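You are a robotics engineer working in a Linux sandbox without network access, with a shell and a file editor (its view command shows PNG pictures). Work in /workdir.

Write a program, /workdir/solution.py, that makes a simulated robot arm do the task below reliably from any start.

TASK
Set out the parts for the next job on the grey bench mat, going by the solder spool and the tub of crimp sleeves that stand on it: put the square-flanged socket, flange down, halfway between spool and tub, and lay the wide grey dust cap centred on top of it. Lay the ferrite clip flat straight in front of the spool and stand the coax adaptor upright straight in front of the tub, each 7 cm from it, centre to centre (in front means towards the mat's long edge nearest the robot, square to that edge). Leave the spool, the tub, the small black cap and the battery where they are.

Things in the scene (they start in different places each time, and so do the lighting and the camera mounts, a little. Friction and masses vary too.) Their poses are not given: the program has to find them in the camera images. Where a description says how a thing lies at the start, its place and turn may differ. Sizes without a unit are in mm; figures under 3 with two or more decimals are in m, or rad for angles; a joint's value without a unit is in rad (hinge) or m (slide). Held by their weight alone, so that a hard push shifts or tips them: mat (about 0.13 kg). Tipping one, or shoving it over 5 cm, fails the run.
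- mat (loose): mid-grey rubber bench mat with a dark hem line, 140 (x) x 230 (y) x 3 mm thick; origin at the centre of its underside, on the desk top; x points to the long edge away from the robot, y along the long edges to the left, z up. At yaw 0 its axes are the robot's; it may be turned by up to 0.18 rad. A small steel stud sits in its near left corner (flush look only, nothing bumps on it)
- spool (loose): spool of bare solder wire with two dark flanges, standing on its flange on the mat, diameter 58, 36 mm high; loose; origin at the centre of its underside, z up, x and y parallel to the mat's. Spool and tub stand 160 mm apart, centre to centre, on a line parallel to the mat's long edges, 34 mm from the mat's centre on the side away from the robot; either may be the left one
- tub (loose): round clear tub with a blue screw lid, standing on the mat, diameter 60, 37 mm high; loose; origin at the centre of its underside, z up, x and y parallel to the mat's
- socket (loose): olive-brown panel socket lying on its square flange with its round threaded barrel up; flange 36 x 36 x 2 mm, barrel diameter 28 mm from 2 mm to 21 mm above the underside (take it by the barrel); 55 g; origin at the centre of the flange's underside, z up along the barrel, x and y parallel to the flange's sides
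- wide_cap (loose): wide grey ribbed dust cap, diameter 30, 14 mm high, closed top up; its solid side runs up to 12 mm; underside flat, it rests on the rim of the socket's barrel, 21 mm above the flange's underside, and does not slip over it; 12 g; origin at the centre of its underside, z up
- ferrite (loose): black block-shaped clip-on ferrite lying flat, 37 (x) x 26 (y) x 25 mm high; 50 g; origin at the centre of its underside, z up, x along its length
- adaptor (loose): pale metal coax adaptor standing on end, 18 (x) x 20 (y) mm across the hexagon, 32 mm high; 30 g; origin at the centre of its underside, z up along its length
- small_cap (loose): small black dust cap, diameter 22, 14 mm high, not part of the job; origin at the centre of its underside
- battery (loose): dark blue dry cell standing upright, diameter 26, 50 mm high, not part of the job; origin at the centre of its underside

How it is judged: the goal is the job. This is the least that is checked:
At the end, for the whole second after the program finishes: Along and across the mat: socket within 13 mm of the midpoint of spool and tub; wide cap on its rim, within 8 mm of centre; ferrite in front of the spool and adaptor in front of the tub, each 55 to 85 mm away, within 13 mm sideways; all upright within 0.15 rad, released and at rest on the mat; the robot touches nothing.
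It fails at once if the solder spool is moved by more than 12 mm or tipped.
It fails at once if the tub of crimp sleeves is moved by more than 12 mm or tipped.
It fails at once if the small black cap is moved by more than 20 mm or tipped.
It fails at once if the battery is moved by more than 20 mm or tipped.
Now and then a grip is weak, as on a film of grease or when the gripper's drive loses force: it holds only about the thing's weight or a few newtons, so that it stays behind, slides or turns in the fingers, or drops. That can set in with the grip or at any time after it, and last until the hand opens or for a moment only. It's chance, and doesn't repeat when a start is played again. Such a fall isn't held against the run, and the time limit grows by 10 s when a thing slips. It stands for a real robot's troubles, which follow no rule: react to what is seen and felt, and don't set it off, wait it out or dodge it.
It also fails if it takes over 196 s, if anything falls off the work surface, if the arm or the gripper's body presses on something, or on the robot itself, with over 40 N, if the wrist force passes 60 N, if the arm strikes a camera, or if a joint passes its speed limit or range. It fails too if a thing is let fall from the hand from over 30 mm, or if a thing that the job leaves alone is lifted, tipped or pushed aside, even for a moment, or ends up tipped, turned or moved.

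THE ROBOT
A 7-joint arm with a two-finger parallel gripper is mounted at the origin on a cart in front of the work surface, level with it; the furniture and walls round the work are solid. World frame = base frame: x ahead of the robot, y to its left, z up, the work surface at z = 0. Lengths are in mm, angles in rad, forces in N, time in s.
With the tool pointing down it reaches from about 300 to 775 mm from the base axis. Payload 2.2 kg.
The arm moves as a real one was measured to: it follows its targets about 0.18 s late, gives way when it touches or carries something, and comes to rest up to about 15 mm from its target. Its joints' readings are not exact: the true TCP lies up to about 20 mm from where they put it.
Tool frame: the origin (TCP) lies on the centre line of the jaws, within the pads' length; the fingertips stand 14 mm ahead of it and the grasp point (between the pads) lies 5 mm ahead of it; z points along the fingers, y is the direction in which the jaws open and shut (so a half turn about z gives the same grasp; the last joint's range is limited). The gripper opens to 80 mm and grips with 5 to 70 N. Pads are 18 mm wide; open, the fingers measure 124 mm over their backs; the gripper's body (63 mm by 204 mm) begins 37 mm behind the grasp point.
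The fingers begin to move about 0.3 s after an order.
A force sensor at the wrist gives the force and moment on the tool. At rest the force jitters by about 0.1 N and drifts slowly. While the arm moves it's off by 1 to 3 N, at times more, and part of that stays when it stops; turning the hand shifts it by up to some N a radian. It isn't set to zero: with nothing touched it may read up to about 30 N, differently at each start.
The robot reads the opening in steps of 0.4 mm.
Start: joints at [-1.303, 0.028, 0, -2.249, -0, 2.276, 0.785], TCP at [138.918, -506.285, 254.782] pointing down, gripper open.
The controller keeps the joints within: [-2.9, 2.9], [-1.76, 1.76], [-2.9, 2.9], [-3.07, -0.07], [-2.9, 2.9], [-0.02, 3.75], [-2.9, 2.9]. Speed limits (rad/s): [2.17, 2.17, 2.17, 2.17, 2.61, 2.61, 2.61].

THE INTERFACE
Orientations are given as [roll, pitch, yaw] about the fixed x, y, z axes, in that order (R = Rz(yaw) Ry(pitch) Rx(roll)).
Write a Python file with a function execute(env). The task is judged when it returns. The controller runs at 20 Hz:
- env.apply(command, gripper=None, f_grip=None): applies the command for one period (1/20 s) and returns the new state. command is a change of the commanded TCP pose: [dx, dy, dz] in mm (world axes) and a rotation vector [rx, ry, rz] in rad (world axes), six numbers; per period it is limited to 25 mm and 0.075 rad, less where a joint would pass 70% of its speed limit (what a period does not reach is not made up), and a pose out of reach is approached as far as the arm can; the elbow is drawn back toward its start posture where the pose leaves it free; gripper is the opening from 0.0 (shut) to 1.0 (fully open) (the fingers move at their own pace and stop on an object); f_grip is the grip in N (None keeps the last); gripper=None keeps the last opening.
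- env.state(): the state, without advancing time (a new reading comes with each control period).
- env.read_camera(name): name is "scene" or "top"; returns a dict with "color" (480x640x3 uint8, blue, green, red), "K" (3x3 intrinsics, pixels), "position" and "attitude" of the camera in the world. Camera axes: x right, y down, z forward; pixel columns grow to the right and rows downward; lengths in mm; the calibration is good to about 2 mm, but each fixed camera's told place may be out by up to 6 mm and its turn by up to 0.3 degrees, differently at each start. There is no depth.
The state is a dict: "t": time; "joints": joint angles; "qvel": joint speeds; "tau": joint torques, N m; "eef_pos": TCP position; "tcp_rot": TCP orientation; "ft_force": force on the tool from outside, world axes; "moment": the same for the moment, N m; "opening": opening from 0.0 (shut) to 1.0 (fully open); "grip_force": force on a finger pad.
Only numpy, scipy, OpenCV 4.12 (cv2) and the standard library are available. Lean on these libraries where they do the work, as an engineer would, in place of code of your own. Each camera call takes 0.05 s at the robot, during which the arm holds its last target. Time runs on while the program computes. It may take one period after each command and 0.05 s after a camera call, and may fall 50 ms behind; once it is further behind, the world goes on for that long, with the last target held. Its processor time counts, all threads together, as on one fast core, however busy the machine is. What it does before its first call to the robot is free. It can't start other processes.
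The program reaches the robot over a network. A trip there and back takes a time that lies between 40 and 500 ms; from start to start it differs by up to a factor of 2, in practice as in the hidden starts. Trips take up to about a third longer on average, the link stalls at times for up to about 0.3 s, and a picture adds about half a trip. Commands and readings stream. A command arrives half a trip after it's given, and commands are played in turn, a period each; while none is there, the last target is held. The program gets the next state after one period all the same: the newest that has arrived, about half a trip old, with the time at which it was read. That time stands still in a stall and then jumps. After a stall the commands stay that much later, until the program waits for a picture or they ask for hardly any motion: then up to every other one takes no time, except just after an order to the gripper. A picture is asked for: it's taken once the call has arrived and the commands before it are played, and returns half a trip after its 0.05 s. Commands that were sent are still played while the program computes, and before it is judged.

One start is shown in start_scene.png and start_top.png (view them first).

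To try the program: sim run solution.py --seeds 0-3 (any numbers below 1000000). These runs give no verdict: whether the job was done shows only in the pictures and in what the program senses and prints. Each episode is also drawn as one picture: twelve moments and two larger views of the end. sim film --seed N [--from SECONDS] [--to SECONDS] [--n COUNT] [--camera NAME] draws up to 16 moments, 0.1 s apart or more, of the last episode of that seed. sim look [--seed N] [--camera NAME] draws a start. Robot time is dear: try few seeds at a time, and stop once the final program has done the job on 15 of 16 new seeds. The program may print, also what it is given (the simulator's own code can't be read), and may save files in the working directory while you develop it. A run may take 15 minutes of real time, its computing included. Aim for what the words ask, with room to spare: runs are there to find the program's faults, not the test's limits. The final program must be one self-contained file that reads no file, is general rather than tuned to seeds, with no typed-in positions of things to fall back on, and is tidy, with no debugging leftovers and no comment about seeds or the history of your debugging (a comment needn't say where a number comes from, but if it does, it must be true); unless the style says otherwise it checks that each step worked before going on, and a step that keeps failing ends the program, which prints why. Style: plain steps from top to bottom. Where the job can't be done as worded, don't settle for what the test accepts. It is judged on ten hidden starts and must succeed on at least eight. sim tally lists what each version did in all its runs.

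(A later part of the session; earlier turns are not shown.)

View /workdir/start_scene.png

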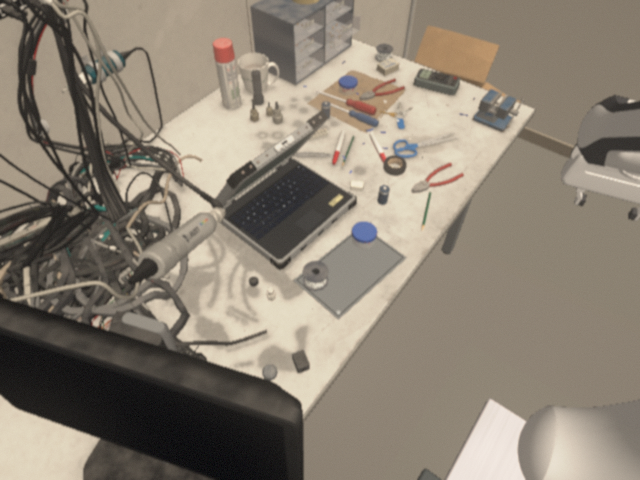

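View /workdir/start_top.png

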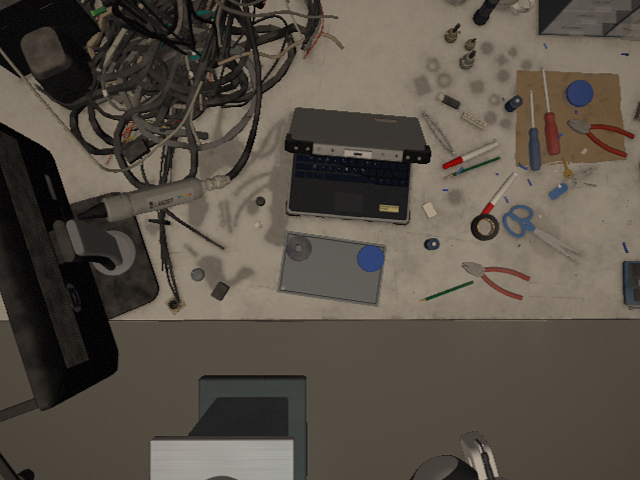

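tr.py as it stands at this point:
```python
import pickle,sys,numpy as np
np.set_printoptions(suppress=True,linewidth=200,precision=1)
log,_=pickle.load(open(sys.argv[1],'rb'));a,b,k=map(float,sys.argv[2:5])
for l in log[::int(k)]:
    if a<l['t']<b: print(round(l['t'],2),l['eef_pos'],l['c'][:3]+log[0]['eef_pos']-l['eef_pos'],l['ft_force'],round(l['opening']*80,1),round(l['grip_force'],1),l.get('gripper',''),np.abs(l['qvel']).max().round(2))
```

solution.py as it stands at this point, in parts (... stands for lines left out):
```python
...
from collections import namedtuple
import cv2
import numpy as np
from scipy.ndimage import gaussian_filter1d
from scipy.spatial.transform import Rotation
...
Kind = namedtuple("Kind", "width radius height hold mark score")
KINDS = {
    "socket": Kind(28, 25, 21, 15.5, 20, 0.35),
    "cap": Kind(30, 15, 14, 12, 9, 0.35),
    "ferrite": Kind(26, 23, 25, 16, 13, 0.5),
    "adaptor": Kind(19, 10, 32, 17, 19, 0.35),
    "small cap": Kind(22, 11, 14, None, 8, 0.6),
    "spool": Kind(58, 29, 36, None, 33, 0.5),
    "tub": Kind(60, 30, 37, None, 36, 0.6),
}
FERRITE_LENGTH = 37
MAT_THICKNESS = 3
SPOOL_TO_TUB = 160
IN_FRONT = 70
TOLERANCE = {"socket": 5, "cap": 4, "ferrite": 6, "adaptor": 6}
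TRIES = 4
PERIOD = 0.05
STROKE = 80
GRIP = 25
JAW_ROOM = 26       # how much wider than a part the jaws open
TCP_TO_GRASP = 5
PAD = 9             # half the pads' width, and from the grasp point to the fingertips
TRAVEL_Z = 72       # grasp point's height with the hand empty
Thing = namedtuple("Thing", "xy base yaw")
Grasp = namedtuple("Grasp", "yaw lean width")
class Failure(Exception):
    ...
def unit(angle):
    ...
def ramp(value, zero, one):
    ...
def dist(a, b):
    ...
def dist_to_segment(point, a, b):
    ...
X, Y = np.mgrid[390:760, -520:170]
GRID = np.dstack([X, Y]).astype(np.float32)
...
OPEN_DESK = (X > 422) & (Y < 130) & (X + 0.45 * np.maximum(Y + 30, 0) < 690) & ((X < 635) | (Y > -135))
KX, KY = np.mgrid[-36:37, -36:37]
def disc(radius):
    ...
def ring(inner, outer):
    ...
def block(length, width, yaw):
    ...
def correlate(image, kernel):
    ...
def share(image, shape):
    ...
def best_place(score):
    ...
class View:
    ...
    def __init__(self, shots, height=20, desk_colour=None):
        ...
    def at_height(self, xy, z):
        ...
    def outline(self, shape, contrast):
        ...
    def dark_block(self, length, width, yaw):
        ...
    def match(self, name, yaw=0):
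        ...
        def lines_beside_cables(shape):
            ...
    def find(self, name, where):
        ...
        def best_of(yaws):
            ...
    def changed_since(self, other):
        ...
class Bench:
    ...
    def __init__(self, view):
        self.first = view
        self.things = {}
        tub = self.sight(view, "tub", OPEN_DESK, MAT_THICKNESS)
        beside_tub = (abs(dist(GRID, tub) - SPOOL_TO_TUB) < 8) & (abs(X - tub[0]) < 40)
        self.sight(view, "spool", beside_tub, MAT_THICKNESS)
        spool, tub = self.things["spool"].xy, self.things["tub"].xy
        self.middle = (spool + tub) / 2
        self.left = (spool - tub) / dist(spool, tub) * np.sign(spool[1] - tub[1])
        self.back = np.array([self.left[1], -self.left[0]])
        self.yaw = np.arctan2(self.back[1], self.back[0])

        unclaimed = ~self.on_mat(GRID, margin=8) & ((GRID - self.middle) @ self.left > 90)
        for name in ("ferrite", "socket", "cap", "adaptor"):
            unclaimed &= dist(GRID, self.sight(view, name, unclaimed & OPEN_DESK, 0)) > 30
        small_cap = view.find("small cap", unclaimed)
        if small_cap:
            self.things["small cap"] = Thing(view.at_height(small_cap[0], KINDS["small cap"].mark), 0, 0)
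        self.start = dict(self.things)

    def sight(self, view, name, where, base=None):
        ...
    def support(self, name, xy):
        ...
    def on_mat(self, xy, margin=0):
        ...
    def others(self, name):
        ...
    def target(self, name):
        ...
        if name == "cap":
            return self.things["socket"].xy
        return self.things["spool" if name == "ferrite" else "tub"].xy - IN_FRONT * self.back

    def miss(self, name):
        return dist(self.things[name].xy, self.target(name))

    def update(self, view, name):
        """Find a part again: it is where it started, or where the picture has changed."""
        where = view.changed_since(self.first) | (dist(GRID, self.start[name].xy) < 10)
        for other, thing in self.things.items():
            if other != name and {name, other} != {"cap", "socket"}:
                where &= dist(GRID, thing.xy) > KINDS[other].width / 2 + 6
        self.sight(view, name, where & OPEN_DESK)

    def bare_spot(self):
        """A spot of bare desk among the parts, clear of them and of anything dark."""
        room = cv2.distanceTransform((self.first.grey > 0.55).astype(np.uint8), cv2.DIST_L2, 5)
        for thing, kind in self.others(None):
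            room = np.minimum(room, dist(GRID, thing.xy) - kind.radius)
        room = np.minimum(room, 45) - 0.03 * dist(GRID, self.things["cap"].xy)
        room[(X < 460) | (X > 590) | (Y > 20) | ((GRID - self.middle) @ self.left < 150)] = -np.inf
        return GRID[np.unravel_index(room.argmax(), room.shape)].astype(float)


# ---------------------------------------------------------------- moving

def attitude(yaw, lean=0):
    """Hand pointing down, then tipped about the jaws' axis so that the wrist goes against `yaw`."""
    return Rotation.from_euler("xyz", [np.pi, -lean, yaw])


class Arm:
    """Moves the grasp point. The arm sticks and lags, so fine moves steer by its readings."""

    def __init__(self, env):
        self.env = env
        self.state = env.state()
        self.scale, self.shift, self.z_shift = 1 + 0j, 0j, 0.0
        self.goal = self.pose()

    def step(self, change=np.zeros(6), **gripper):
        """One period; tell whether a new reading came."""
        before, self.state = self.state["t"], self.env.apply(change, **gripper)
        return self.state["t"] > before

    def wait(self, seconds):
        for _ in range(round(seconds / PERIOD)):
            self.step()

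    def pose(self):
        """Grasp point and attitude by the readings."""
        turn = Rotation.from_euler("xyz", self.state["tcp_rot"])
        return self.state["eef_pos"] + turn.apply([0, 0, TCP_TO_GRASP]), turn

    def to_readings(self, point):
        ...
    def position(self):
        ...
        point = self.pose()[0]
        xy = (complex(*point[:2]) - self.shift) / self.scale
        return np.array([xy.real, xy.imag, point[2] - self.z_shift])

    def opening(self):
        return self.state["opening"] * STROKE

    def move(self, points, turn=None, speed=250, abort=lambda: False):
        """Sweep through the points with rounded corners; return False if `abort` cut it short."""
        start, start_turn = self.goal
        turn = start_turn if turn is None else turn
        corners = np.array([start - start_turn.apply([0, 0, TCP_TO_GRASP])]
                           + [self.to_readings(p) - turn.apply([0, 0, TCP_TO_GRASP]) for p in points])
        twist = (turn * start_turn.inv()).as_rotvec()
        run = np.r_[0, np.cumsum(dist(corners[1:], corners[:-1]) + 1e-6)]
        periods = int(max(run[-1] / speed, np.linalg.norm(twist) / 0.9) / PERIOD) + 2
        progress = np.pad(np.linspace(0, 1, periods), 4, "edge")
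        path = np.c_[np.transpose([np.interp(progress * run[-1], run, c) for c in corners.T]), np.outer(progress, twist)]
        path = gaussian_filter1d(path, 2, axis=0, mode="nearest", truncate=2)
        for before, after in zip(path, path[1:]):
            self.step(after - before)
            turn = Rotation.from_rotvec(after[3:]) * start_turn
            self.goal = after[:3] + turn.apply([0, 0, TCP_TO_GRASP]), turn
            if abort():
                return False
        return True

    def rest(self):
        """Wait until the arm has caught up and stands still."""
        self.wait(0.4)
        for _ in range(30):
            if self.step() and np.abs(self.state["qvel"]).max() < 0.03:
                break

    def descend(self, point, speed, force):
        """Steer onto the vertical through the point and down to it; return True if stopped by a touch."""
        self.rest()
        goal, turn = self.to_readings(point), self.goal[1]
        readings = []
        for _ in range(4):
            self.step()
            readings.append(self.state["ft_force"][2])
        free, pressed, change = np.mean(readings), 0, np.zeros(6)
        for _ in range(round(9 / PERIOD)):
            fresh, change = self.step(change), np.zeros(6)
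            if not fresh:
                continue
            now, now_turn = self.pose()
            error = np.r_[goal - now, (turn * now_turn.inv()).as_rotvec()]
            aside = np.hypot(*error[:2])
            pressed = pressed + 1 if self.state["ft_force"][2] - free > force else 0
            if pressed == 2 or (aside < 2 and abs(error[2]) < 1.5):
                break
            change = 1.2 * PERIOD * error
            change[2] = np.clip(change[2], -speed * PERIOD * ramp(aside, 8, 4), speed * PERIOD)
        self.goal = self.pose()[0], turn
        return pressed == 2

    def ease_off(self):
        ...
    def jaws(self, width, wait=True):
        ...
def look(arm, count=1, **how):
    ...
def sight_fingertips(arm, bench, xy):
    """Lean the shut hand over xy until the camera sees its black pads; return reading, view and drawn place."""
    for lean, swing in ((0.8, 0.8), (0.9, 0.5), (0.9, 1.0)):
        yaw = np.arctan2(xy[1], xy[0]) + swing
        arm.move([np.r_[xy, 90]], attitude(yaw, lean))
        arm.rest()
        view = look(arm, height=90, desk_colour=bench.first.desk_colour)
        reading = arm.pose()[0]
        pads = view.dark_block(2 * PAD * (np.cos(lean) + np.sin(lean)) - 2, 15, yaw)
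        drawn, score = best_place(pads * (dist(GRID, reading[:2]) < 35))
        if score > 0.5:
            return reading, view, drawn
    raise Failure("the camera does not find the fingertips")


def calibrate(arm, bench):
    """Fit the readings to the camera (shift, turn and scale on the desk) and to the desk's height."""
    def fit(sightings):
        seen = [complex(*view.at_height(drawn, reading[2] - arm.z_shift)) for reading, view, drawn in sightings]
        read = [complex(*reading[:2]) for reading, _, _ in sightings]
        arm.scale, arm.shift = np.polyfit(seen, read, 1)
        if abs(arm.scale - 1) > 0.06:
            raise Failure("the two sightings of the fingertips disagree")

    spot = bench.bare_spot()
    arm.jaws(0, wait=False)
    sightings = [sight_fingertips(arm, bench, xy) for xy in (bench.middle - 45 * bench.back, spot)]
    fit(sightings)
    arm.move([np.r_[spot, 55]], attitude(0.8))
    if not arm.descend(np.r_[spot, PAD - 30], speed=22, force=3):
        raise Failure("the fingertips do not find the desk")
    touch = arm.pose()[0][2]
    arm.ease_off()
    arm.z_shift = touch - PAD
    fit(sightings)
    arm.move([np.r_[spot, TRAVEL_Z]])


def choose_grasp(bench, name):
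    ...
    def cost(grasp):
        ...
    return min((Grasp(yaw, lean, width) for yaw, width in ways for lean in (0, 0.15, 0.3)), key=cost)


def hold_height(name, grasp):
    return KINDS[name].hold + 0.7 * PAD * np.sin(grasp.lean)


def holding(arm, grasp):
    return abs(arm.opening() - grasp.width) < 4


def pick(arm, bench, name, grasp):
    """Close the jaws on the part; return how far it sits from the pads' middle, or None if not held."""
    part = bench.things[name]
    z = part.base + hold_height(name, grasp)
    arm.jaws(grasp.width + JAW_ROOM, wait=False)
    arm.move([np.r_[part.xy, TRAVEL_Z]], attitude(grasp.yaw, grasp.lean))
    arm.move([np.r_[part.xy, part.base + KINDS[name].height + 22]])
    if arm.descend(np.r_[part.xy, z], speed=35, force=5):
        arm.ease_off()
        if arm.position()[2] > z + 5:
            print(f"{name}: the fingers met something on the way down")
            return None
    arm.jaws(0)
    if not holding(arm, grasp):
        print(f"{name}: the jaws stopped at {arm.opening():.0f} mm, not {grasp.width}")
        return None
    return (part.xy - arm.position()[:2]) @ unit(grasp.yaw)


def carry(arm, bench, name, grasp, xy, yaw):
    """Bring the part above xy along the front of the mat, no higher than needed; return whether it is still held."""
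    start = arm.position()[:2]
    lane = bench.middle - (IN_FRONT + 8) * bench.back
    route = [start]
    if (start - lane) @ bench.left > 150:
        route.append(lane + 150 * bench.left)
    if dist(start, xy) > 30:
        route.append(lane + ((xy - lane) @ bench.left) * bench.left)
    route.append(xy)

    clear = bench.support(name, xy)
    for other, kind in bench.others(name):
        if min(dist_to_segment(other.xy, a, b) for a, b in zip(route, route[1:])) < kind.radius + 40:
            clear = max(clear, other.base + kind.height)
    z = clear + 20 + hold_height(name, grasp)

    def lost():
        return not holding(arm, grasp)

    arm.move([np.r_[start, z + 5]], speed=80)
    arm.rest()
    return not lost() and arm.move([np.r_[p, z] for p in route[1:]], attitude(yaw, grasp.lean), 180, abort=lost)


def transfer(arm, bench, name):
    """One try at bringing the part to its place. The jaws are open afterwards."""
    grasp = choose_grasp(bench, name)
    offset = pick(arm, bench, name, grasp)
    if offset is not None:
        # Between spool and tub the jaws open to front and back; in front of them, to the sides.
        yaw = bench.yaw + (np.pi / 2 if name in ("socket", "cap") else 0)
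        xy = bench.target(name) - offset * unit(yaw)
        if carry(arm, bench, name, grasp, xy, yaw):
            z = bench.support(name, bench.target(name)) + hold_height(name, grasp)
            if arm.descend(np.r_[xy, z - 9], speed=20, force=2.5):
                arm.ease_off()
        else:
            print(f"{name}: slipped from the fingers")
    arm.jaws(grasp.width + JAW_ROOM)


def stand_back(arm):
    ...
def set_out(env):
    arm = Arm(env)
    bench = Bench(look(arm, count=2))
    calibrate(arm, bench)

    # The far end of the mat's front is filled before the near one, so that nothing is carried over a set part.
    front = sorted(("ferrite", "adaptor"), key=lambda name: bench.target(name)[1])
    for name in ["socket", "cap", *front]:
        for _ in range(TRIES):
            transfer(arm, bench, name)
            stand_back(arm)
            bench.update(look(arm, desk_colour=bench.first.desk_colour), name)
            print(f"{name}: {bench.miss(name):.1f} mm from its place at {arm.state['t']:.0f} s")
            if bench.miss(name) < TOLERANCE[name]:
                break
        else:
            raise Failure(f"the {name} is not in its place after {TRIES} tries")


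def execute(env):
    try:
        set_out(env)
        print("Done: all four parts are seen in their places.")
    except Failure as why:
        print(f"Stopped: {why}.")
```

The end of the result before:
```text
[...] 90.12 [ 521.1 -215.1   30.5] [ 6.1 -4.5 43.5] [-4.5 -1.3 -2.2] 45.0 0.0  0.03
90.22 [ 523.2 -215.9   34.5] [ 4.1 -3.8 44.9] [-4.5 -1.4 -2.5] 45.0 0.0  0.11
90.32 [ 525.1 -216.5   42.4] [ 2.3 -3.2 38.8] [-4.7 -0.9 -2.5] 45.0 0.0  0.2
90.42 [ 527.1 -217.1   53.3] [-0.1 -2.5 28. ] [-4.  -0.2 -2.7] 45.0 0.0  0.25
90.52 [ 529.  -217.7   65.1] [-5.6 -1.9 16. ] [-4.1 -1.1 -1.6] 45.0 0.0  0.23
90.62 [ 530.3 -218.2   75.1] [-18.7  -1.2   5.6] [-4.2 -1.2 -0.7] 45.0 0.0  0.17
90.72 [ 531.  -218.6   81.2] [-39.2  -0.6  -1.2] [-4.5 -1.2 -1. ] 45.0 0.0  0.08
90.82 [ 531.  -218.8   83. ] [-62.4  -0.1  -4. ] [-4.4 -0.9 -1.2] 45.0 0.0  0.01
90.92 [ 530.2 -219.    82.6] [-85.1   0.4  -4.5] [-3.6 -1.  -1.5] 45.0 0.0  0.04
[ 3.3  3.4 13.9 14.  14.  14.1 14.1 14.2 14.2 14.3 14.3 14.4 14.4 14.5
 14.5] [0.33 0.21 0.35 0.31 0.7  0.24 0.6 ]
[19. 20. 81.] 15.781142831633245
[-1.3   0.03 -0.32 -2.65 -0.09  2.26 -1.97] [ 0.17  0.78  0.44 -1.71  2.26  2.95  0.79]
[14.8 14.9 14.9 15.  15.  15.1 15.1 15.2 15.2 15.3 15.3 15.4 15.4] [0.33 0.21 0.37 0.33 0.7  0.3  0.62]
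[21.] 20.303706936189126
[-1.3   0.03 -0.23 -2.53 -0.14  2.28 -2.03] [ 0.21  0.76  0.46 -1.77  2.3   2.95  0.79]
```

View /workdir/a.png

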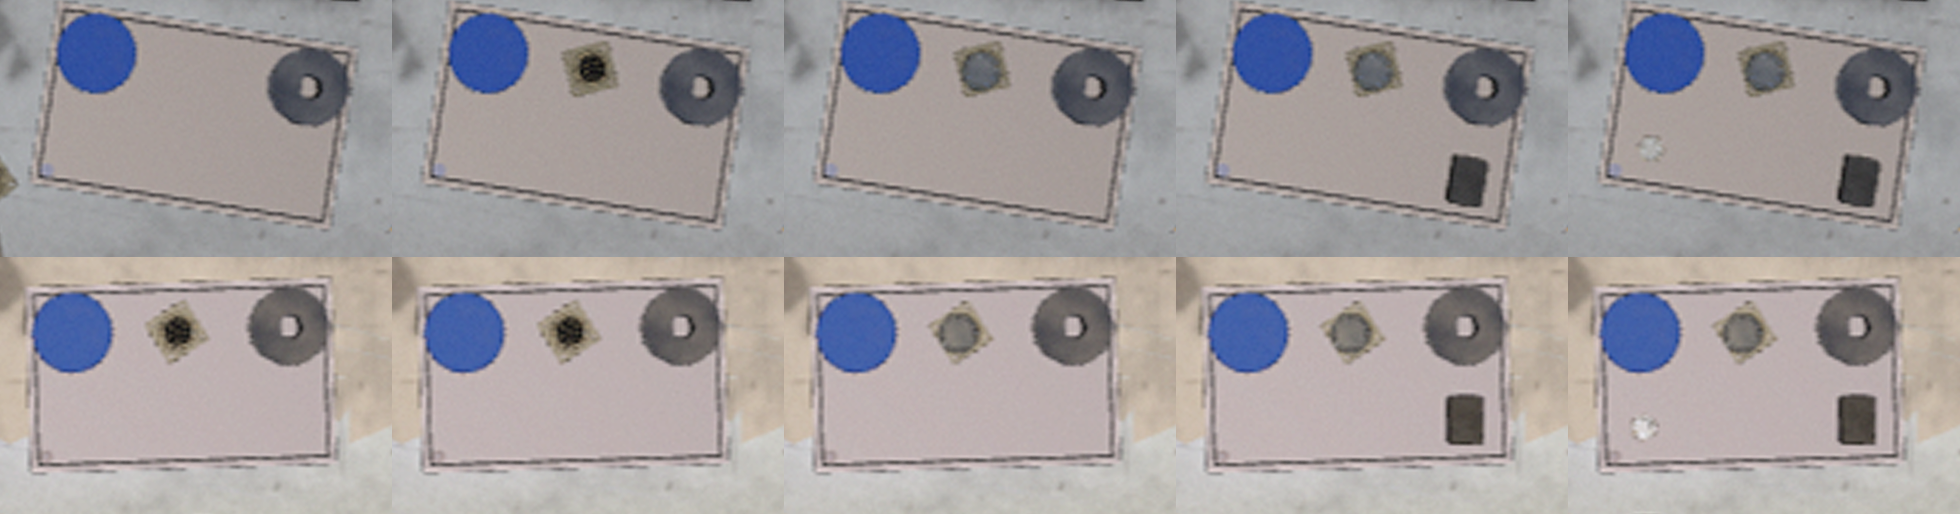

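```bash
cd /workdir; python3 tr.py runs/1799219604594741040.pkl 19.8 22.5 2; python3 - <<'E'
import pickle,glob,numpy as np,cv2
np.set_printoptions(suppress=True,linewidth=200,precision=2)
ims=[]
for f in glob.glob('/workdir/runs/*'):
    log,sh=pickle.load(open(f,'rb'))
    ims.append(np.hstack([cv2.resize(s['color'][200:400,170:400],None,fx=2.5,fy=2.5,interpolation=cv2.INTER_CUBIC) for s in sh[2:5]]))
for l in log[:300:10]:print(round(l['t'],1),l['joints'],l['eef_pos'])
cv2.imwrite('/workdir/a.png',np.vstack(ims))
E
```

View /workdir/a.png

```text
19.82 [484.5 -44.   36.4] [  7.9  -3.7 -18. ] [-3.8  0.2 -1.4] 0.4 0.0  0.06
19.92 [484.5 -44.4  34.4] [  8.   -3.3 -18.2] [-3.4 -0.3 -1.1] 0.4 0.0  0.06
20.02 [484.4 -44.7  32.3] [  8.2  -3.  -18.2] [-3.  -0.6 -2. ] 0.4 0.0  0.06
20.12 [484.3 -44.9  30.1] [  8.4  -2.7 -18.3] [-3.5 -0.1 -1.5] 0.4 0.0  0.06
20.22 [484.3 -45.1  28.1] [  8.5  -2.4 -18.4] [-2.9 -0.  -1.1] 0.4 0.0  0.06
20.32 [484.5 -45.3  26. ] [  8.4  -2.2 -18.6] [-3.2 -0.8 -1.4] 0.4 0.0  0.06
20.42 [484.5 -45.3  23.8] [  8.5  -2.  -18.6] [-3.  -0.3 -1.5] 0.4 0.0  0.07
20.52 [484.6 -45.3  21.6] [  8.5  -1.9 -18.6] [-5.4  0.1  5.8] 0.4 4.2  0.08
20.62 [484.8 -45.4  21.5] [  8.3  -1.8 -16.6] [-10.6   0.2  11. ] 0.4 6.2  0.05
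20.72 [484.7 -45.4  21.5] [  8.4  -1.7 -13.2] [-11.    0.1  12.4] 0.4 6.9  0.06
20.82 [484.8 -45.5  21.4] [ 8.4 -1.7 -9.9] [-12.6   0.2  14.7] 0.4 8.0  0.05
20.92 [484.8 -45.5  21.4] [ 8.5 -1.7  0.6] [-14.2   0.3  16.8] 0.4 9.1  0.05
21.02 [484.8 -45.6  21.5] [ 8.7 -1.7 17.9] [-13.7   0.5  13.1] 0.4 7.3  0.03
21.12 [484.9 -45.6  21.5] [ 8.9 -1.7 35.4] [-13.8   0.5  12.4] 0.4 6.9  0.03
21.22 [484.9 -45.6  21.6] [ 9.  -1.7 45.7] [-12.4   0.3   7.9] 0.4 4.6  0.04
21.32 [485.6 -45.6  22.3] [ 8.3 -1.7 48.4] [-3.7 -0.1 -1.8] 0.4 0.0  0.06
21.42 [488.8 -45.4  27.1] [ 5.2 -1.9 43.8] [-3.3 -0.1 -2.6] 0.4 0.0 0.675 0.18
21.52 [493.  -44.7  38.4] [ 1.  -3.5 32.6] [-4.3  0.3 -1.8] 0.4 0.0  0.33
21.62 [497.  -43.9  53.2] [-2.6 -9.2 17.8] [-4.1 -0.6 -1.6] 0.4 0.0  0.35
21.72 [499.8 -43.6  65.6] [ -4.6 -20.5   5.4] [-4.  -0.5 -0.8] 0.4 0.0  0.23
21.82 [501.  -44.   72.1] [ -4.8 -35.1  -1.1] [-3.5 -0.  -0.9] 0.4 0.0  0.08
21.92 [501.  -44.8  73.2] [ -3.7 -50.1  -2.3] [-3.6 -0.2 -1.4] 0.4 0.0  0.05
22.02 [500.2 -47.   72.9] [ -1.9 -63.8  -2. ] [-3.   1.4 -1.3] 3.3 0.0  0.17
22.12 [499.5 -53.3  72.9] [ -0.1 -72.4  -2. ] [-3.7  1.  -1.9] 12.2 0.0  0.3
22.22 [498.1 -65.4  73.1] [  2.  -71.3  -2.1] [-2.2  1.2 -3.2] 21.8 0.0  0.38
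22.32 [495.7 -81.6  73.3] [  4.8 -60.   -2.3] [-1.8 -0.4 -1.9] 31.7 0.0  0.42
22.42 [493.5 -98.8  74.2] [  7.1 -43.7  -3.2] [-2.7  0.  -2.5] 41.7 0.0  0.41
0.9 [-1.3   0.03  0.   -2.25 -0.    2.28  0.79] [ 139.   -506.58  255.67]
2.3 [-1.3   0.03  0.   -2.25 -0.    2.28  0.79] [ 139.02 -506.57  255.6 ]
2.8 [-1.25  0.03  0.05 -2.34  0.12  2.43  0.61] [ 198.69 -481.56  231.64]
3.3 [-1.13  0.04  0.16 -2.48  0.56  2.69  0.06] [ 294.51 -417.37  196.55]
3.8 [-1.07  0.16  0.34 -2.45  1.15  2.8  -0.7 ] [ 378.02 -351.58  155.55]
4.3 [-1.03  0.37  0.45 -2.29  1.48  2.78 -1.34] [ 468.44 -297.46  116.84]
4.8 [-0.98  0.5   0.45 -2.18  1.53  2.75 -1.56] [ 513.07 -276.88   93.72]
5.3 [-0.96  0.5   0.43 -2.17  1.54  2.74 -1.57] [ 514.2  -278.41   92.99]
5.8 [-0.93  0.5   0.4  -2.17  1.54  2.73 -1.57] [ 514.74 -278.66   91.47]
6.7 [-0.9   0.5   0.36 -2.16  1.56  2.71 -1.58] [ 515.51 -278.97   89.58]
7.2 [-0.89  0.5   0.36 -2.16  1.56  2.71 -1.58] [ 516.94 -276.35   89.45]
7.7 [-0.8   0.44  0.39 -2.28  1.65  2.67 -1.7 ] [ 511.42 -182.86   83.76]
8.2 [-0.66  0.35  0.44 -2.43  1.75  2.65 -1.81] [488.52 -65.05  85.37]
8.7 [-0.58  0.32  0.42 -2.46  1.78  2.64 -1.83] [480.   -36.01  87.21]
9.2 [-0.53  0.31  0.36 -2.46  1.78  2.62 -1.83] [479.88 -37.11  86.26]
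9.7 [-0.48  0.31  0.31 -2.47  1.78  2.61 -1.83] [479.88 -37.39  86.09]
10.7 [-0.42  0.3   0.25 -2.47  1.79  2.6  -1.83] [479.93 -37.47  86.  ]
11.2 [-0.4   0.3   0.23 -2.47  1.88  2.59 -1.85] [480.71 -37.06  86.24]
11.7 [-0.34  0.29  0.19 -2.5   2.29  2.57 -2.03] [477.29 -34.35  83.91]
12.2 [-0.29  0.29  0.14 -2.51  2.3   2.56 -2.03] [478.14 -36.07  84.78]
12.7 [-0.25  0.29  0.1  -2.51  2.3   2.55 -2.03] [478.07 -36.35  84.44]
13.2 [-0.22  0.29  0.07 -2.51  2.3   2.54 -2.03] [478.   -36.58  84.23]
14.2 [-0.19  0.29  0.04 -2.51  2.3   2.54 -2.03] [477.97 -36.79  84.11]
14.7 [-0.13  0.28  0.04 -2.48  2.09  2.75 -1.87] [467.18 -39.81  79.52]
15.2 [-0.02  0.33  0.02 -2.46  1.23  2.95 -1.12] [482.2  -42.01  75.5 ]
15.7 [ 0.21  0.36 -0.23 -2.46  0.63  2.88 -0.59] [484.63 -40.96  65.28]
16.2 [ 0.19  0.36 -0.21 -2.46  0.57  2.87 -0.53] [484.96 -43.03  64.78]
16.7 [ 0.13  0.36 -0.17 -2.46  0.51  2.88 -0.49] [484.57 -42.94  62.92]
17.2 [ 0.08  0.36 -0.12 -2.46  0.46  2.88 -0.46] [484.71 -42.83  61.85]
17.7 [ 0.04  0.36 -0.09 -2.46  0.42  2.88 -0.43] [485.6  -42.83  61.55]
```

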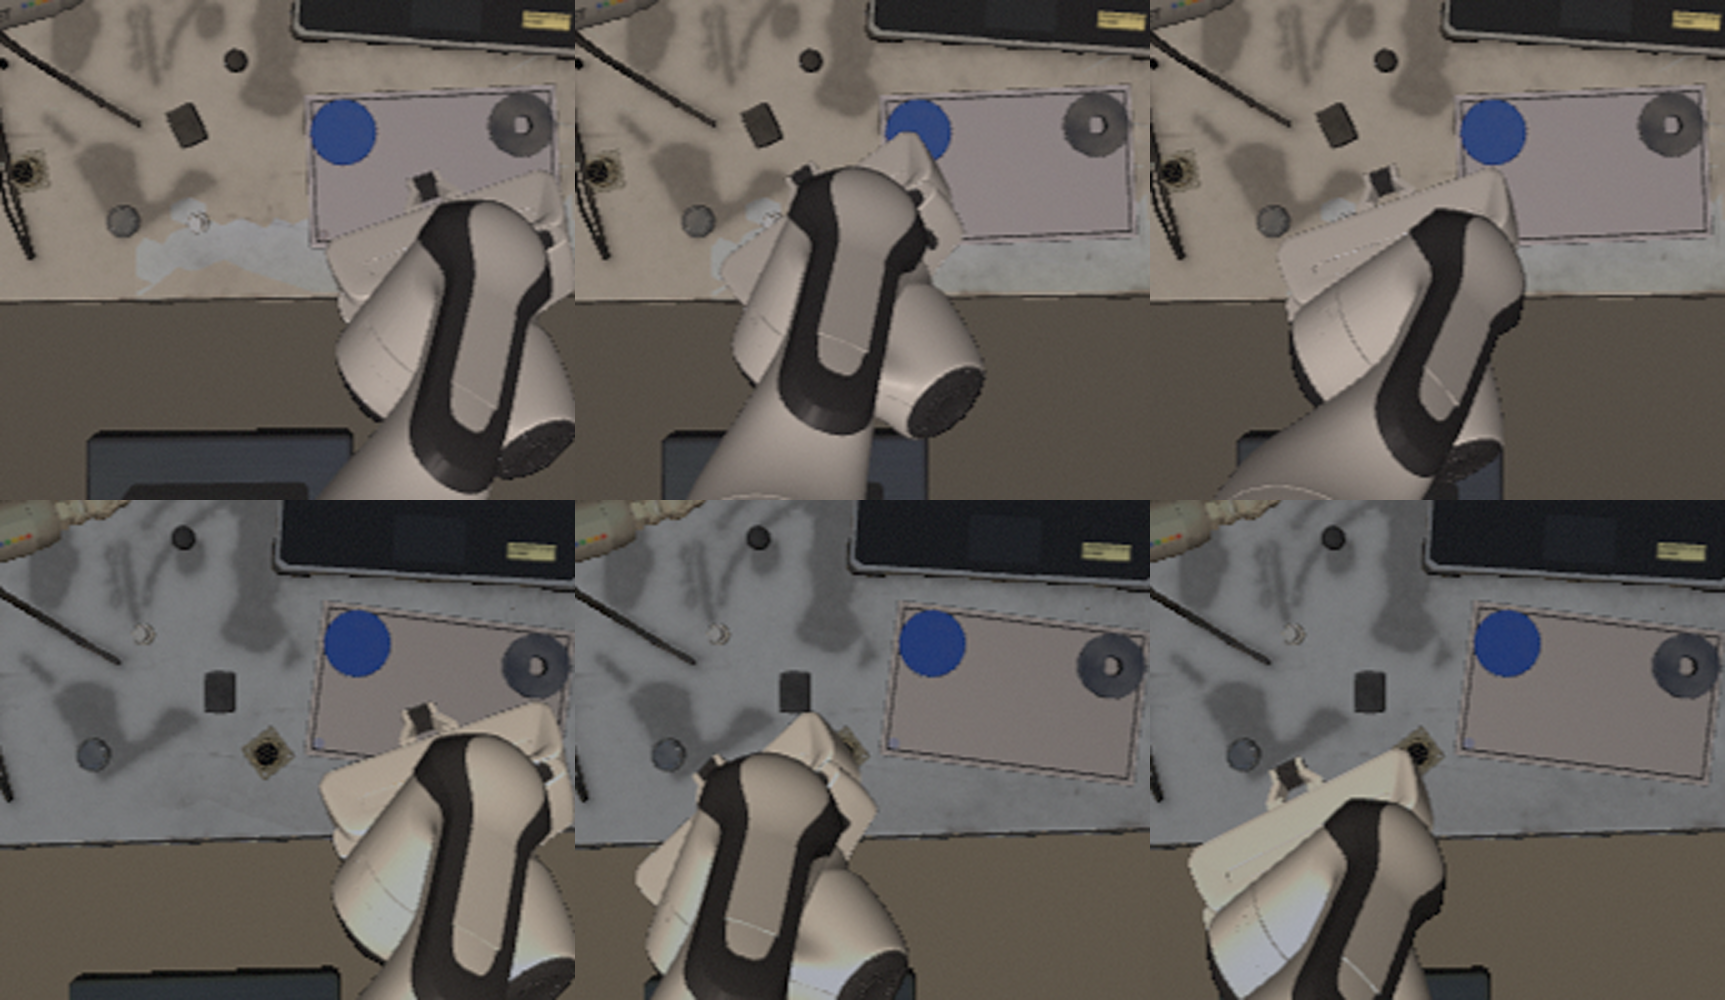

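```bash
cd /workdir; python3 - <<'E'
s=open('solution.py').read()
def rep(a,b):
    global s
    assert s.count(a)==1,a
    s=s.replace(a,b)
def between(a,b,new):
    global s
    i=s.index(a);j=s.index(b,i);s=s[:i]+new+s[j:]
between("class Arm:","    def wait(self",'''class Arm:
    """Moves the grasp point. The arm sticks and lags, so fine moves steer by its readings."""

    def __init__(self, env):
        self.env = env
        self.state = env.state()
        self.scale, self.shift, self.z_shift = 1 + 0j, 0j, 0.0
        self.ordered, self.ordered_turn = np.array(self.state["eef_pos"]), self.pose()[1]

    def step(self, change=np.zeros(6), **gripper):
        """One period; tell whether a new reading came."""
        self.ordered = self.ordered + change[:3]
        self.ordered_turn = Rotation.from_rotvec(change[3:]) * self.ordered_turn
        before, self.state = self.state["t"], self.env.apply(change, **gripper)
        return self.state["t"] > before

''')
between("    def wait(self","    def pose(",'')
between("    def move(self","    def jaws(",'''    def move(self, points, turn=None, speed=250, abort=lambda: False):
        """Sweep through the points with rounded corners, unless `abort` cuts it short."""
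        self.turn = self.turn if turn is None else turn
        corners = np.array([self.ordered] + [self.to_readings(p) - self.turn.apply([0, 0, TCP_TO_GRASP]) for p in points])
        twist = (self.turn * self.ordered_turn.inv()).as_rotvec()
        run = np.r_[0, np.cumsum(dist(corners[1:], corners[:-1]) + 1e-6)]
        periods = int(max(run[-1] / speed, np.linalg.norm(twist) / 0.8) / PERIOD) + 2
        progress = np.pad(np.linspace(0, 1, periods), 4, "edge")
        path = np.c_[np.transpose([np.interp(progress * run[-1], run, c) for c in corners.T]), np.outer(progress, twist)]
        for change in np.diff(gaussian_filter1d(path, 2, axis=0, mode="nearest", truncate=2), axis=0):
            self.step(change)
            if abort():
                break

    def rest(self):
        """Wait until the arm has caught up and stands still; return the upward force it reads then."""
        recent = []
        for period in range(50):
            if self.step():
                recent = recent[-2:] + [self.state]
            if period >= 10 and len(recent) == 3 and dist(recent[0]["eef_pos"], recent[2]["eef_pos"]) < 0.6:
                break
        if dist(self.ordered, self.state["eef_pos"]) > 30:
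            raise Failure("the arm does not follow its orders")
        return np.mean([state["ft_force"][2] for state in recent])

    def descend(self, point, speed, force):
        """Steer onto the vertical through the point and down to it; return True if stopped by a touch."""
        free, goal = self.rest(), self.to_readings(point)
        pressed, change = 0, np.zeros(6)
        for _ in range(round(9 / PERIOD)):
            fresh, change = self.step(change), np.zeros(6)
            if not fresh:
                continue
            now, now_turn = self.pose()
            error = np.r_[goal - now, (self.turn * now_turn.inv()).as_rotvec()]
            aside = np.hypot(*error[:2])
            pressed = pressed + 1 if self.state["ft_force"][2] - free > force else 0
            if pressed == 2 or (aside < 2 and abs(error[2]) < 2):
                break
            change = 1.2 * PERIOD * error
            change[2] = np.clip(change[2], -speed * PERIOD * ramp(aside, 8, 4), speed * PERIOD)
        # Ordering the arm to where it is takes the strain off, so that it neither presses on nor swerves as it rises.
        self.step(np.r_[np.clip(self.state["eef_pos"] - self.ordered, -14, 14), 0, 0, 0])
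        return pressed == 2

''')
rep("self.ordered, self.ordered_turn = np.array(self.state[\"eef_pos\"]), self.pose()[1]","self.turn = self.pose()[1]\n        self.ordered, self.ordered_turn = np.array(self.state[\"eef_pos\"]), self.turn")
rep("((0.8, 0.8), (0.9, 0.5), (0.9, 1.0))","((1.15, 1.5), (1.25, 1.3), (1.25, 1.8))")
rep('''    arm.move([np.r_[spot, 55]], attitude(0.8))
    if not arm.descend(np.r_[spot, PAD - 30], speed=22, force=3):
        raise Failure("the fingertips do not find the desk")
    touch = arm.pose()[0][2]
    arm.ease_off()
    arm.z_shift = touch - PAD
''','''    arm.move([np.r_[spot, TRAVEL_Z]], attitude(0.8))
    arm.move([np.r_[spot, PAD + 22]], speed=100)
    if not arm.descend(np.r_[spot, PAD - 30], speed=13, force=3):
        raise Failure("the fingertips do not find the desk")
    arm.z_shift = arm.pose()[0][2] - PAD
''')
rep('''    if arm.descend(np.r_[part.xy, z], speed=35, force=5):
        arm.ease_off()
        if arm.position()[2] > z + 5:
            print(f"{name}: the fingers met something on the way down")
            return None
    arm.jaws(0)
    if not holding(arm, grasp):
''','''    arm.descend(np.r_[part.xy, z], speed=30, force=5)
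    if arm.position()[2] > z + 5:
        print(f"{name}: the fingers do not get down beside it")
        return None
    arm.jaws(0)
    if abs(arm.opening() - grasp.width) > 4:
''')
between("def holding(","def pick(",'')
rep('''        return not holding(arm, grasp)
''','''        return arm.opening() < 8
''')
rep('''    return not lost() and arm.move([np.r_[p, z] for p in route[1:]], attitude(yaw, grasp.lean), 180, abort=lost)
''','''    if not lost():
        arm.move([np.r_[p, z] for p in route[1:]], attitude(yaw, grasp.lean), speed=180, abort=lost)
    return not lost()
''')
rep('''            if arm.descend(np.r_[xy, z - 9], speed=20, force=2.5):
                arm.ease_off()
''','''            arm.descend(np.r_[xy, z - 8], speed=20, force=2.5)
''')
between("    def update(self","    def bare_spot",'''    def update(self, view, handled):
        """Find again the part just handled, and any other around which the picture has changed."""
        disturbed, moved = view.changed_since(self.last), view.changed_since(self.first)
        self.last = view
        for name in sorted(TOLERANCE, key=lambda name: name != handled):
            covered = name == "socket" and self.things["cap"].base > MAT_THICKNESS
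            if covered or not (name == handled or disturbed[dist(GRID, self.things[name].xy) < 5].any()):
                continue
            where = OPEN_DESK & (moved | (dist(GRID, self.start[name].xy) < 10))
            for other, thing in self.things.items():
                if other != name and {name, other} != {"cap", "socket"}:
                    where &= dist(GRID, thing.xy) > KINDS[other].width / 2 + 4
            self.sight(view, name, where)

''')
rep("self.first = view","self.first = self.last = view")
between("    for name in [\"socket\", \"cap\", *front]:","def execute",'''    tries = dict.fromkeys(["socket", "cap", *front], 0)
    while name := next((name for name in tries if bench.miss(name) > TOLERANCE[name]), None):
        if tries[name] == TRIES:
            raise Failure(f"the {name} is not in its place after {TRIES} tries")
        tries[name] += 1
        transfer(arm, bench, name)
        stand_back(arm)
        bench.update(look(arm, desk_colour=bench.first.desk_colour), name)
        print(f"{name}: {bench.miss(name):.1f} mm from its place at {arm.state['t']:.0f} s")


''')
open('solution.py','w').write(s)
E
cat solution.py tail.py > dev.py; rm runs/*; sim run dev.py --seeds 5-8
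```

```text
seed 5: ran (94.99 s, 1.17 s of it while the program computed)
  peaks (forces smoothed over 0.04 s; joint_speed as a share of its limit): {'wrist_N': 8.06, 'joint_speed': 0.56}
  printed:
    {'tub': array([ 561.2, -343.2]), 'spool': array([ 573.3, -184.4]), 'ferrite': array([488.8, -52.2]), 'socket': array([570.1, -79. ]), 'cap': array([590.3,  -8.7]), 'adaptor': array([455.6,  43. ]), 'small cap': array([636.9, -65.8])}
       t12.3-15.2 descend [529.   4. -21.] err [ 0.8 -0.2 38.2] touch True
       t15.9 cal (0.9953-0.0115j) [  0.  -10.6   8.2]
       socket [0.8, 0.0, 28.0]
       t17.3-20.4 descend [570.1 -79.   15.5] err [ 0.7 -0.6  0.8] touch False
       t21.5 jaws 0 26.5 24.8 [571.6 -77.1  13. ]
       t25.2-29.5 descend [ 567.5 -261.4   10.5] err [ 0.7 -0.8  6.2] touch True
       t30.6 jaws 54 53.8 0.0 [ 569.6 -260.8   16.8]
       seen [-5.3  6.3] [0.95, 0.96]
    socket: 8.2 mm from its place at 35 s
       socket [1.0, 0.0, 28.0]
       t37.1-40.2 descend [ 562.5 -257.1   18.5] err [-0.1 -1.6  0.6] touch False
       t41.3 jaws 0 26.9 24.8 [ 564.  -257.1   16.3]
       t43.6-46.9 descend [ 567.3 -263.    10.5] err [ 0.5 -1.8  5.9] touch True
       t48.1 jaws 54 53.8 0.0 [ 569.4 -263.4   16.4]
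       seen [-5.5  1.7] [0.96, 0.96]
    socket: 5.8 mm from its place at 52 s
       socket [1.0, 0.0, 28.0]
       t54.6-63.5 descend [ 561.9 -261.7   18.5] err [ 1.5 -0.7 -0.4] touch False
       t64.7 jaws 0 26.5 24.8 [ 561.5 -260.7   17.9]
       t67.1-70.3 descend [ 567.3 -263.2   10.5] err [-0.1 -2.2  7.4] touch True
       t71.5 jaws 54 53.8 0.0 [ 569.3 -264.3   18.1]
       seen [-5.5  2.3] [0.96, 0.96]
    socket: 5.9 mm from its place at 76 s
       socket [1.0, 0.0, 28.0]
       t78.0-81.2 descend [ 562.  -261.1   18.5] err [ 0.  -1.8 -0.1] touch False
       t82.4 jaws 0 26.9 24.9 [ 563.7 -261.7   16.3]
       t84.7-87.8 descend [ 567.3 -263.4   10.5] err [-2.1 -1.3  5.7] touch True
       t89.0 jaws 54 53.8 0.0 [ 568.2 -263.9   16.4]
       seen [-6.6  1.6] [0.96, 0.96]
    socket: 6.8 mm from its place at 93 s
    Stopped: the socket is not in its place after 4 tries.
    runs/1799219911031191340.pkl [0.9, 0.93, 0.95, 0.95, 0.74, 0.72, 0.98, 0.89, 0.95, 0.96, 0.96, 0.96, 0.96]
seed 6: ran (80.68 s, 1.27 s of it while the program computed)
  peaks (forces smoothed over 0.04 s; joint_speed as a share of its limit): {'wrist_N': 8.07, 'joint_speed': 0.62}
  printed:
    {'tub': array([ 560.3, -380.7]), 'spool': array([ 566.5, -221.1]), 'ferrite': array([565., -13.]), 'socket': array([ 460.5, -143.7]), 'cap': array([498.5,  95.5]), 'adaptor': array([ 578.1, -128.6]), 'small cap': array([654.1, -57.1])}
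       t12.4-15.3 descend [498.  20. -21.] err [ 0.3 -0.1 37.7] touch True
       t16.0 cal (0.9973-0.0184j) [ 2.  -8.   7.7]
       socket [0.5, 0.0, 28.0]
       t17.7-21.4 descend [ 460.5 -143.7   15.5] err [ 1.2  0.1 -1.6] touch False
       t22.6 jaws 0 26.2 24.9 [ 464.4 -142.2   14.9]
       t25.7-28.6 descend [ 563.6 -296.8   10.5] err [ 0.3 -0.2  9.6] touch True
       t29.7 jaws 54 53.8 0.0 [ 564.9 -295.3   20. ]
       seen [-5.9  6.9] [0.94, 0.97]
    socket: 9.0 mm from its place at 34 s
       socket [1.1, 0.0, 28.0]
       t36.2-39.1 descend [ 557.9 -293.8   18.5] err [ 0.2 -0.8  1.2] touch False
       t40.1 jaws 0 26.5 25.0 [ 559.5 -293.2   18. ]
    socket: slipped from the fingers
       t42.7 jaws 54 53.8 0.0 [ 565.1 -294.7   40.7]
       seen [-6.3  7.5] [0.97, 0.97]
    socket: 9.8 mm from its place at 46 s
       socket [1.1, 0.0, 28.0]
       t48.4-51.3 descend [ 557.4 -293.1   18.5] err [ 0.4 -0.5  0.9] touch False
       t52.3 jaws 0 26.5 24.8 [ 559.3 -292.2   17.9]
       t54.5-57.4 descend [ 563.5 -299.2   10.5] err [-0.8 -1.5  7.4] touch True
       t58.4 jaws 54 53.8 0.0 [ 564.6 -299.4   18.1]
       seen [-6.  2.] [0.97, 0.95]
    socket: 6.4 mm from its place at 63 s
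       socket [1.0, 0.0, 28.0]
       t64.7-67.7 descend [ 557.5 -298.7   18.5] err [-0.2 -1.2  1.3] touch False
       t68.7 jaws 0 26.5 24.9 [ 559.  -298.3   18.1]
       t71.1-74.0 descend [ 563.5 -299.7   10.5] err [-0.8 -0.9  7.6] touch True
       t75.1 jaws 54 53.8 0.0 [ 564.9 -299.5   18.2]
       seen [-5.9  2.6] [0.95, 0.96]
    socket: 6.5 mm from its place at 79 s
    Stopped: the socket is not in its place after 4 tries.
    runs/1799219895973985651.pkl [0.91, 0.9, 0.91, 0.94, 0.76, 0.64, 0.97, 0.85, 0.94, 0.97, 0.97, 0.95, 0.96]
seed 7: ran (88.26 s, 1.22 s of it while the program computed)
  peaks (forces smoothed over 0.04 s; joint_speed as a share of its limit): {'wrist_N': 8.31, 'joint_speed': 0.58}
  printed:
    {'tub': array([ 555.4, -189.5]), 'spool': array([ 540.3, -347.7]), 'ferrite': array([469.8,  20.6]), 'socket': array([575.1,   5.1]), 'cap': array([453.8,  84.7]), 'adaptor': array([562.9, -99.3]), 'small cap': array([636.2, -57.5])}
       t12.1-15.3 descend [513. -32. -21.] err [ 1.1 -0.4 38. ] touch True
       t16.0 cal (0.9954-0.0205j) [ 2.5 -8.8  8. ]
       socket [0.8, 0.0, 28.0]
       t17.3-20.4 descend [575.1   5.1  15.5] err [ 0.9 -0.4  0.5] touch False
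       t21.5 jaws 0 26.9 24.8 [576.5   6.5  12.7]
       t25.3-28.6 descend [ 548.  -266.7   10.5] err [ 0.  -1.1  5.5] touch True
       t29.8 jaws 54 53.8 1.3 [ 550.6 -267.    16.2]
       seen [7.8 6.1] [0.94, 0.96]
    socket: 9.9 mm from its place at 34 s
       socket [1.2, 0.0, 28.0]
       t36.6-39.7 descend [ 556.2 -263.3   18.5] err [ 0.6 -0.8  1. ] touch False
       t40.8 jaws 0 26.9 25.0 [ 558.4 -262.7   16.5]
       t42.9-46.4 descend [ 548.  -267.3   10.5] err [-5.9  1.1  5.8] touch True
       t47.8 jaws 54 53.8 0.0 [ 542.6 -265.9   16.4]
       seen [-12.6   2.2] [0.96, 0.97]
    socket: 12.8 mm from its place at 52 s
       socket [1.0, 0.0, 28.0]
       t54.4-57.5 descend [ 535.5 -265.2   18.5] err [-0.1 -1.6  0.9] touch False
       t58.6 jaws 0 26.5 24.8 [ 537.1 -265.2   16.3]
       t61.0-64.2 descend [ 547.9 -267.8   10.5] err [-0.5 -1.9  5.7] touch True
       t65.3 jaws 54 53.8 0.0 [ 549.6 -268.5   16.3]
       seen [-5.3  1.2] [0.97, 0.97]
    socket: 5.4 mm from its place at 70 s
       socket [1.0, 0.0, 28.0]
       t71.8-75.0 descend [ 542.7 -266.9   18.5] err [-0.1 -1.6  0.8] touch False
       t76.1 jaws 0 26.5 24.9 [ 544.4 -267.    16.4]
       t78.4-81.2 descend [ 547.9 -267.8   10.5] err [-4.7 -0.1  5.7] touch True
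       t82.4 jaws 54 53.8 0.0 [ 546.6 -267.1   16.3]
       seen [-8.1  2.2] [0.97, 0.93]
    socket: 8.4 mm from its place at 87 s
    Stopped: the socket is not in its place after 4 tries.
    runs/1799219902238294611.pkl [0.92, 0.9, 0.94, 0.79, 0.81, 0.71, 0.96, 0.93, 0.94, 0.96, 0.97, 0.97, 0.93]
seed 8: ran (86.12 s, 1.39 s of it while the program computed)
  peaks (forces smoothed over 0.04 s; joint_speed as a share of its limit): {'wrist_N': 8.22, 'joint_speed': 0.53}
  printed:
    {'tub': array([ 575.7, -328.8]), 'spool': array([ 558.9, -169.8]), 'ferrite': array([454.3,  95.5]), 'socket': array([490.9, -40. ]), 'cap': array([446.1, -88.7]), 'adaptor': array([574.7,  -9.1]), 'small cap': array([665.1, -98.5])}
       t11.6-14.3 descend [ 522. -103.  -21.] err [ 0.1 -0.2 38.3] touch True
       t15.0 cal (0.9932-0.0126j) [ 1.1 -6.3  8.3]
       socket [0.8, 0.0, 28.0]
       t16.3-19.6 descend [490.9 -40.   15.5] err [-1.5 -0.3 -0.7] touch False
       t20.6 jaws 0 25.8 24.9 [490.8 -39.   15. ]
       t24.1-27.4 descend [ 567.3 -248.7   10.5] err [0.  0.2 9.3] touch True
       t28.5 jaws 54 53.8 0.0 [ 569.7 -247.3   19.8]
       seen [-4.8  8.2] [0.92, 0.97]
    socket: 9.5 mm from its place at 33 s
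       socket [1.3, 0.0, 28.0]
       t35.4-38.4 descend [ 561.7 -241.6   18.5] err [ 0.5 -0.5  0.8] touch False
       t39.5 jaws 0 26.5 24.8 [ 563.5 -240.5   17.1]
       t41.6-44.7 descend [ 567.2 -247.8   10.5] err [-0.1 -2.   6.6] touch True
       t45.8 jaws 54 53.8 0.0 [ 568.7 -248.2   17.3]
       seen [-6.1  1.2] [0.97, 0.97]
    socket: 6.2 mm from its place at 50 s
       socket [1.2, 0.0, 28.0]
       t52.6-55.6 descend [ 561.2 -248.8   18.5] err [ 0.3 -0.9  0.9] touch False
       t56.7 jaws 0 26.5 24.9 [ 562.8 -248.1   17.1]
       t58.9-61.9 descend [ 567.2 -248.1   10.5] err [-1.9 -1.2  6.6] touch True
       t63.0 jaws 54 53.8 0.0 [ 567.8 -248.1   17.2]
       seen [-6.9  1.5] [0.97, 0.93]
    socket: 7.0 mm from its place at 67 s
       socket [1.2, 0.0, 28.0]
       t69.8-72.8 descend [ 560.4 -248.5   18.5] err [ 0.3 -0.9  0.9] touch False
       t73.9 jaws 0 26.9 25.0 [ 562.  -247.8   17.1]
       t76.1-79.1 descend [ 567.2 -248.1   10.5] err [-0.9 -1.5  6.7] touch True
       t80.2 jaws 54 53.8 0.0 [ 568.4 -248.3   17.3]
       seen [-6.   1.7] [0.93, 0.97]
    socket: 6.3 mm from its place at 85 s
    Stopped: the socket is not in its place after 4 tries.
    runs/1799219900363649160.pkl [0.92, 0.93, 0.85, 0.97, 0.98, 0.72, 0.97, 0.92, 0.92, 0.97, 0.97, 0.93, 0.97]
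seed 5 drawn, picture: /workdir/pics/film_19_5.png
seed 6 drawn, picture: /workdir/pics/film_19_6.png
seed 7 drawn, picture: /workdir/pics/film_19_7.png
seed 8 drawn, picture: /workdir/pics/film_19_8.png
4 run
```

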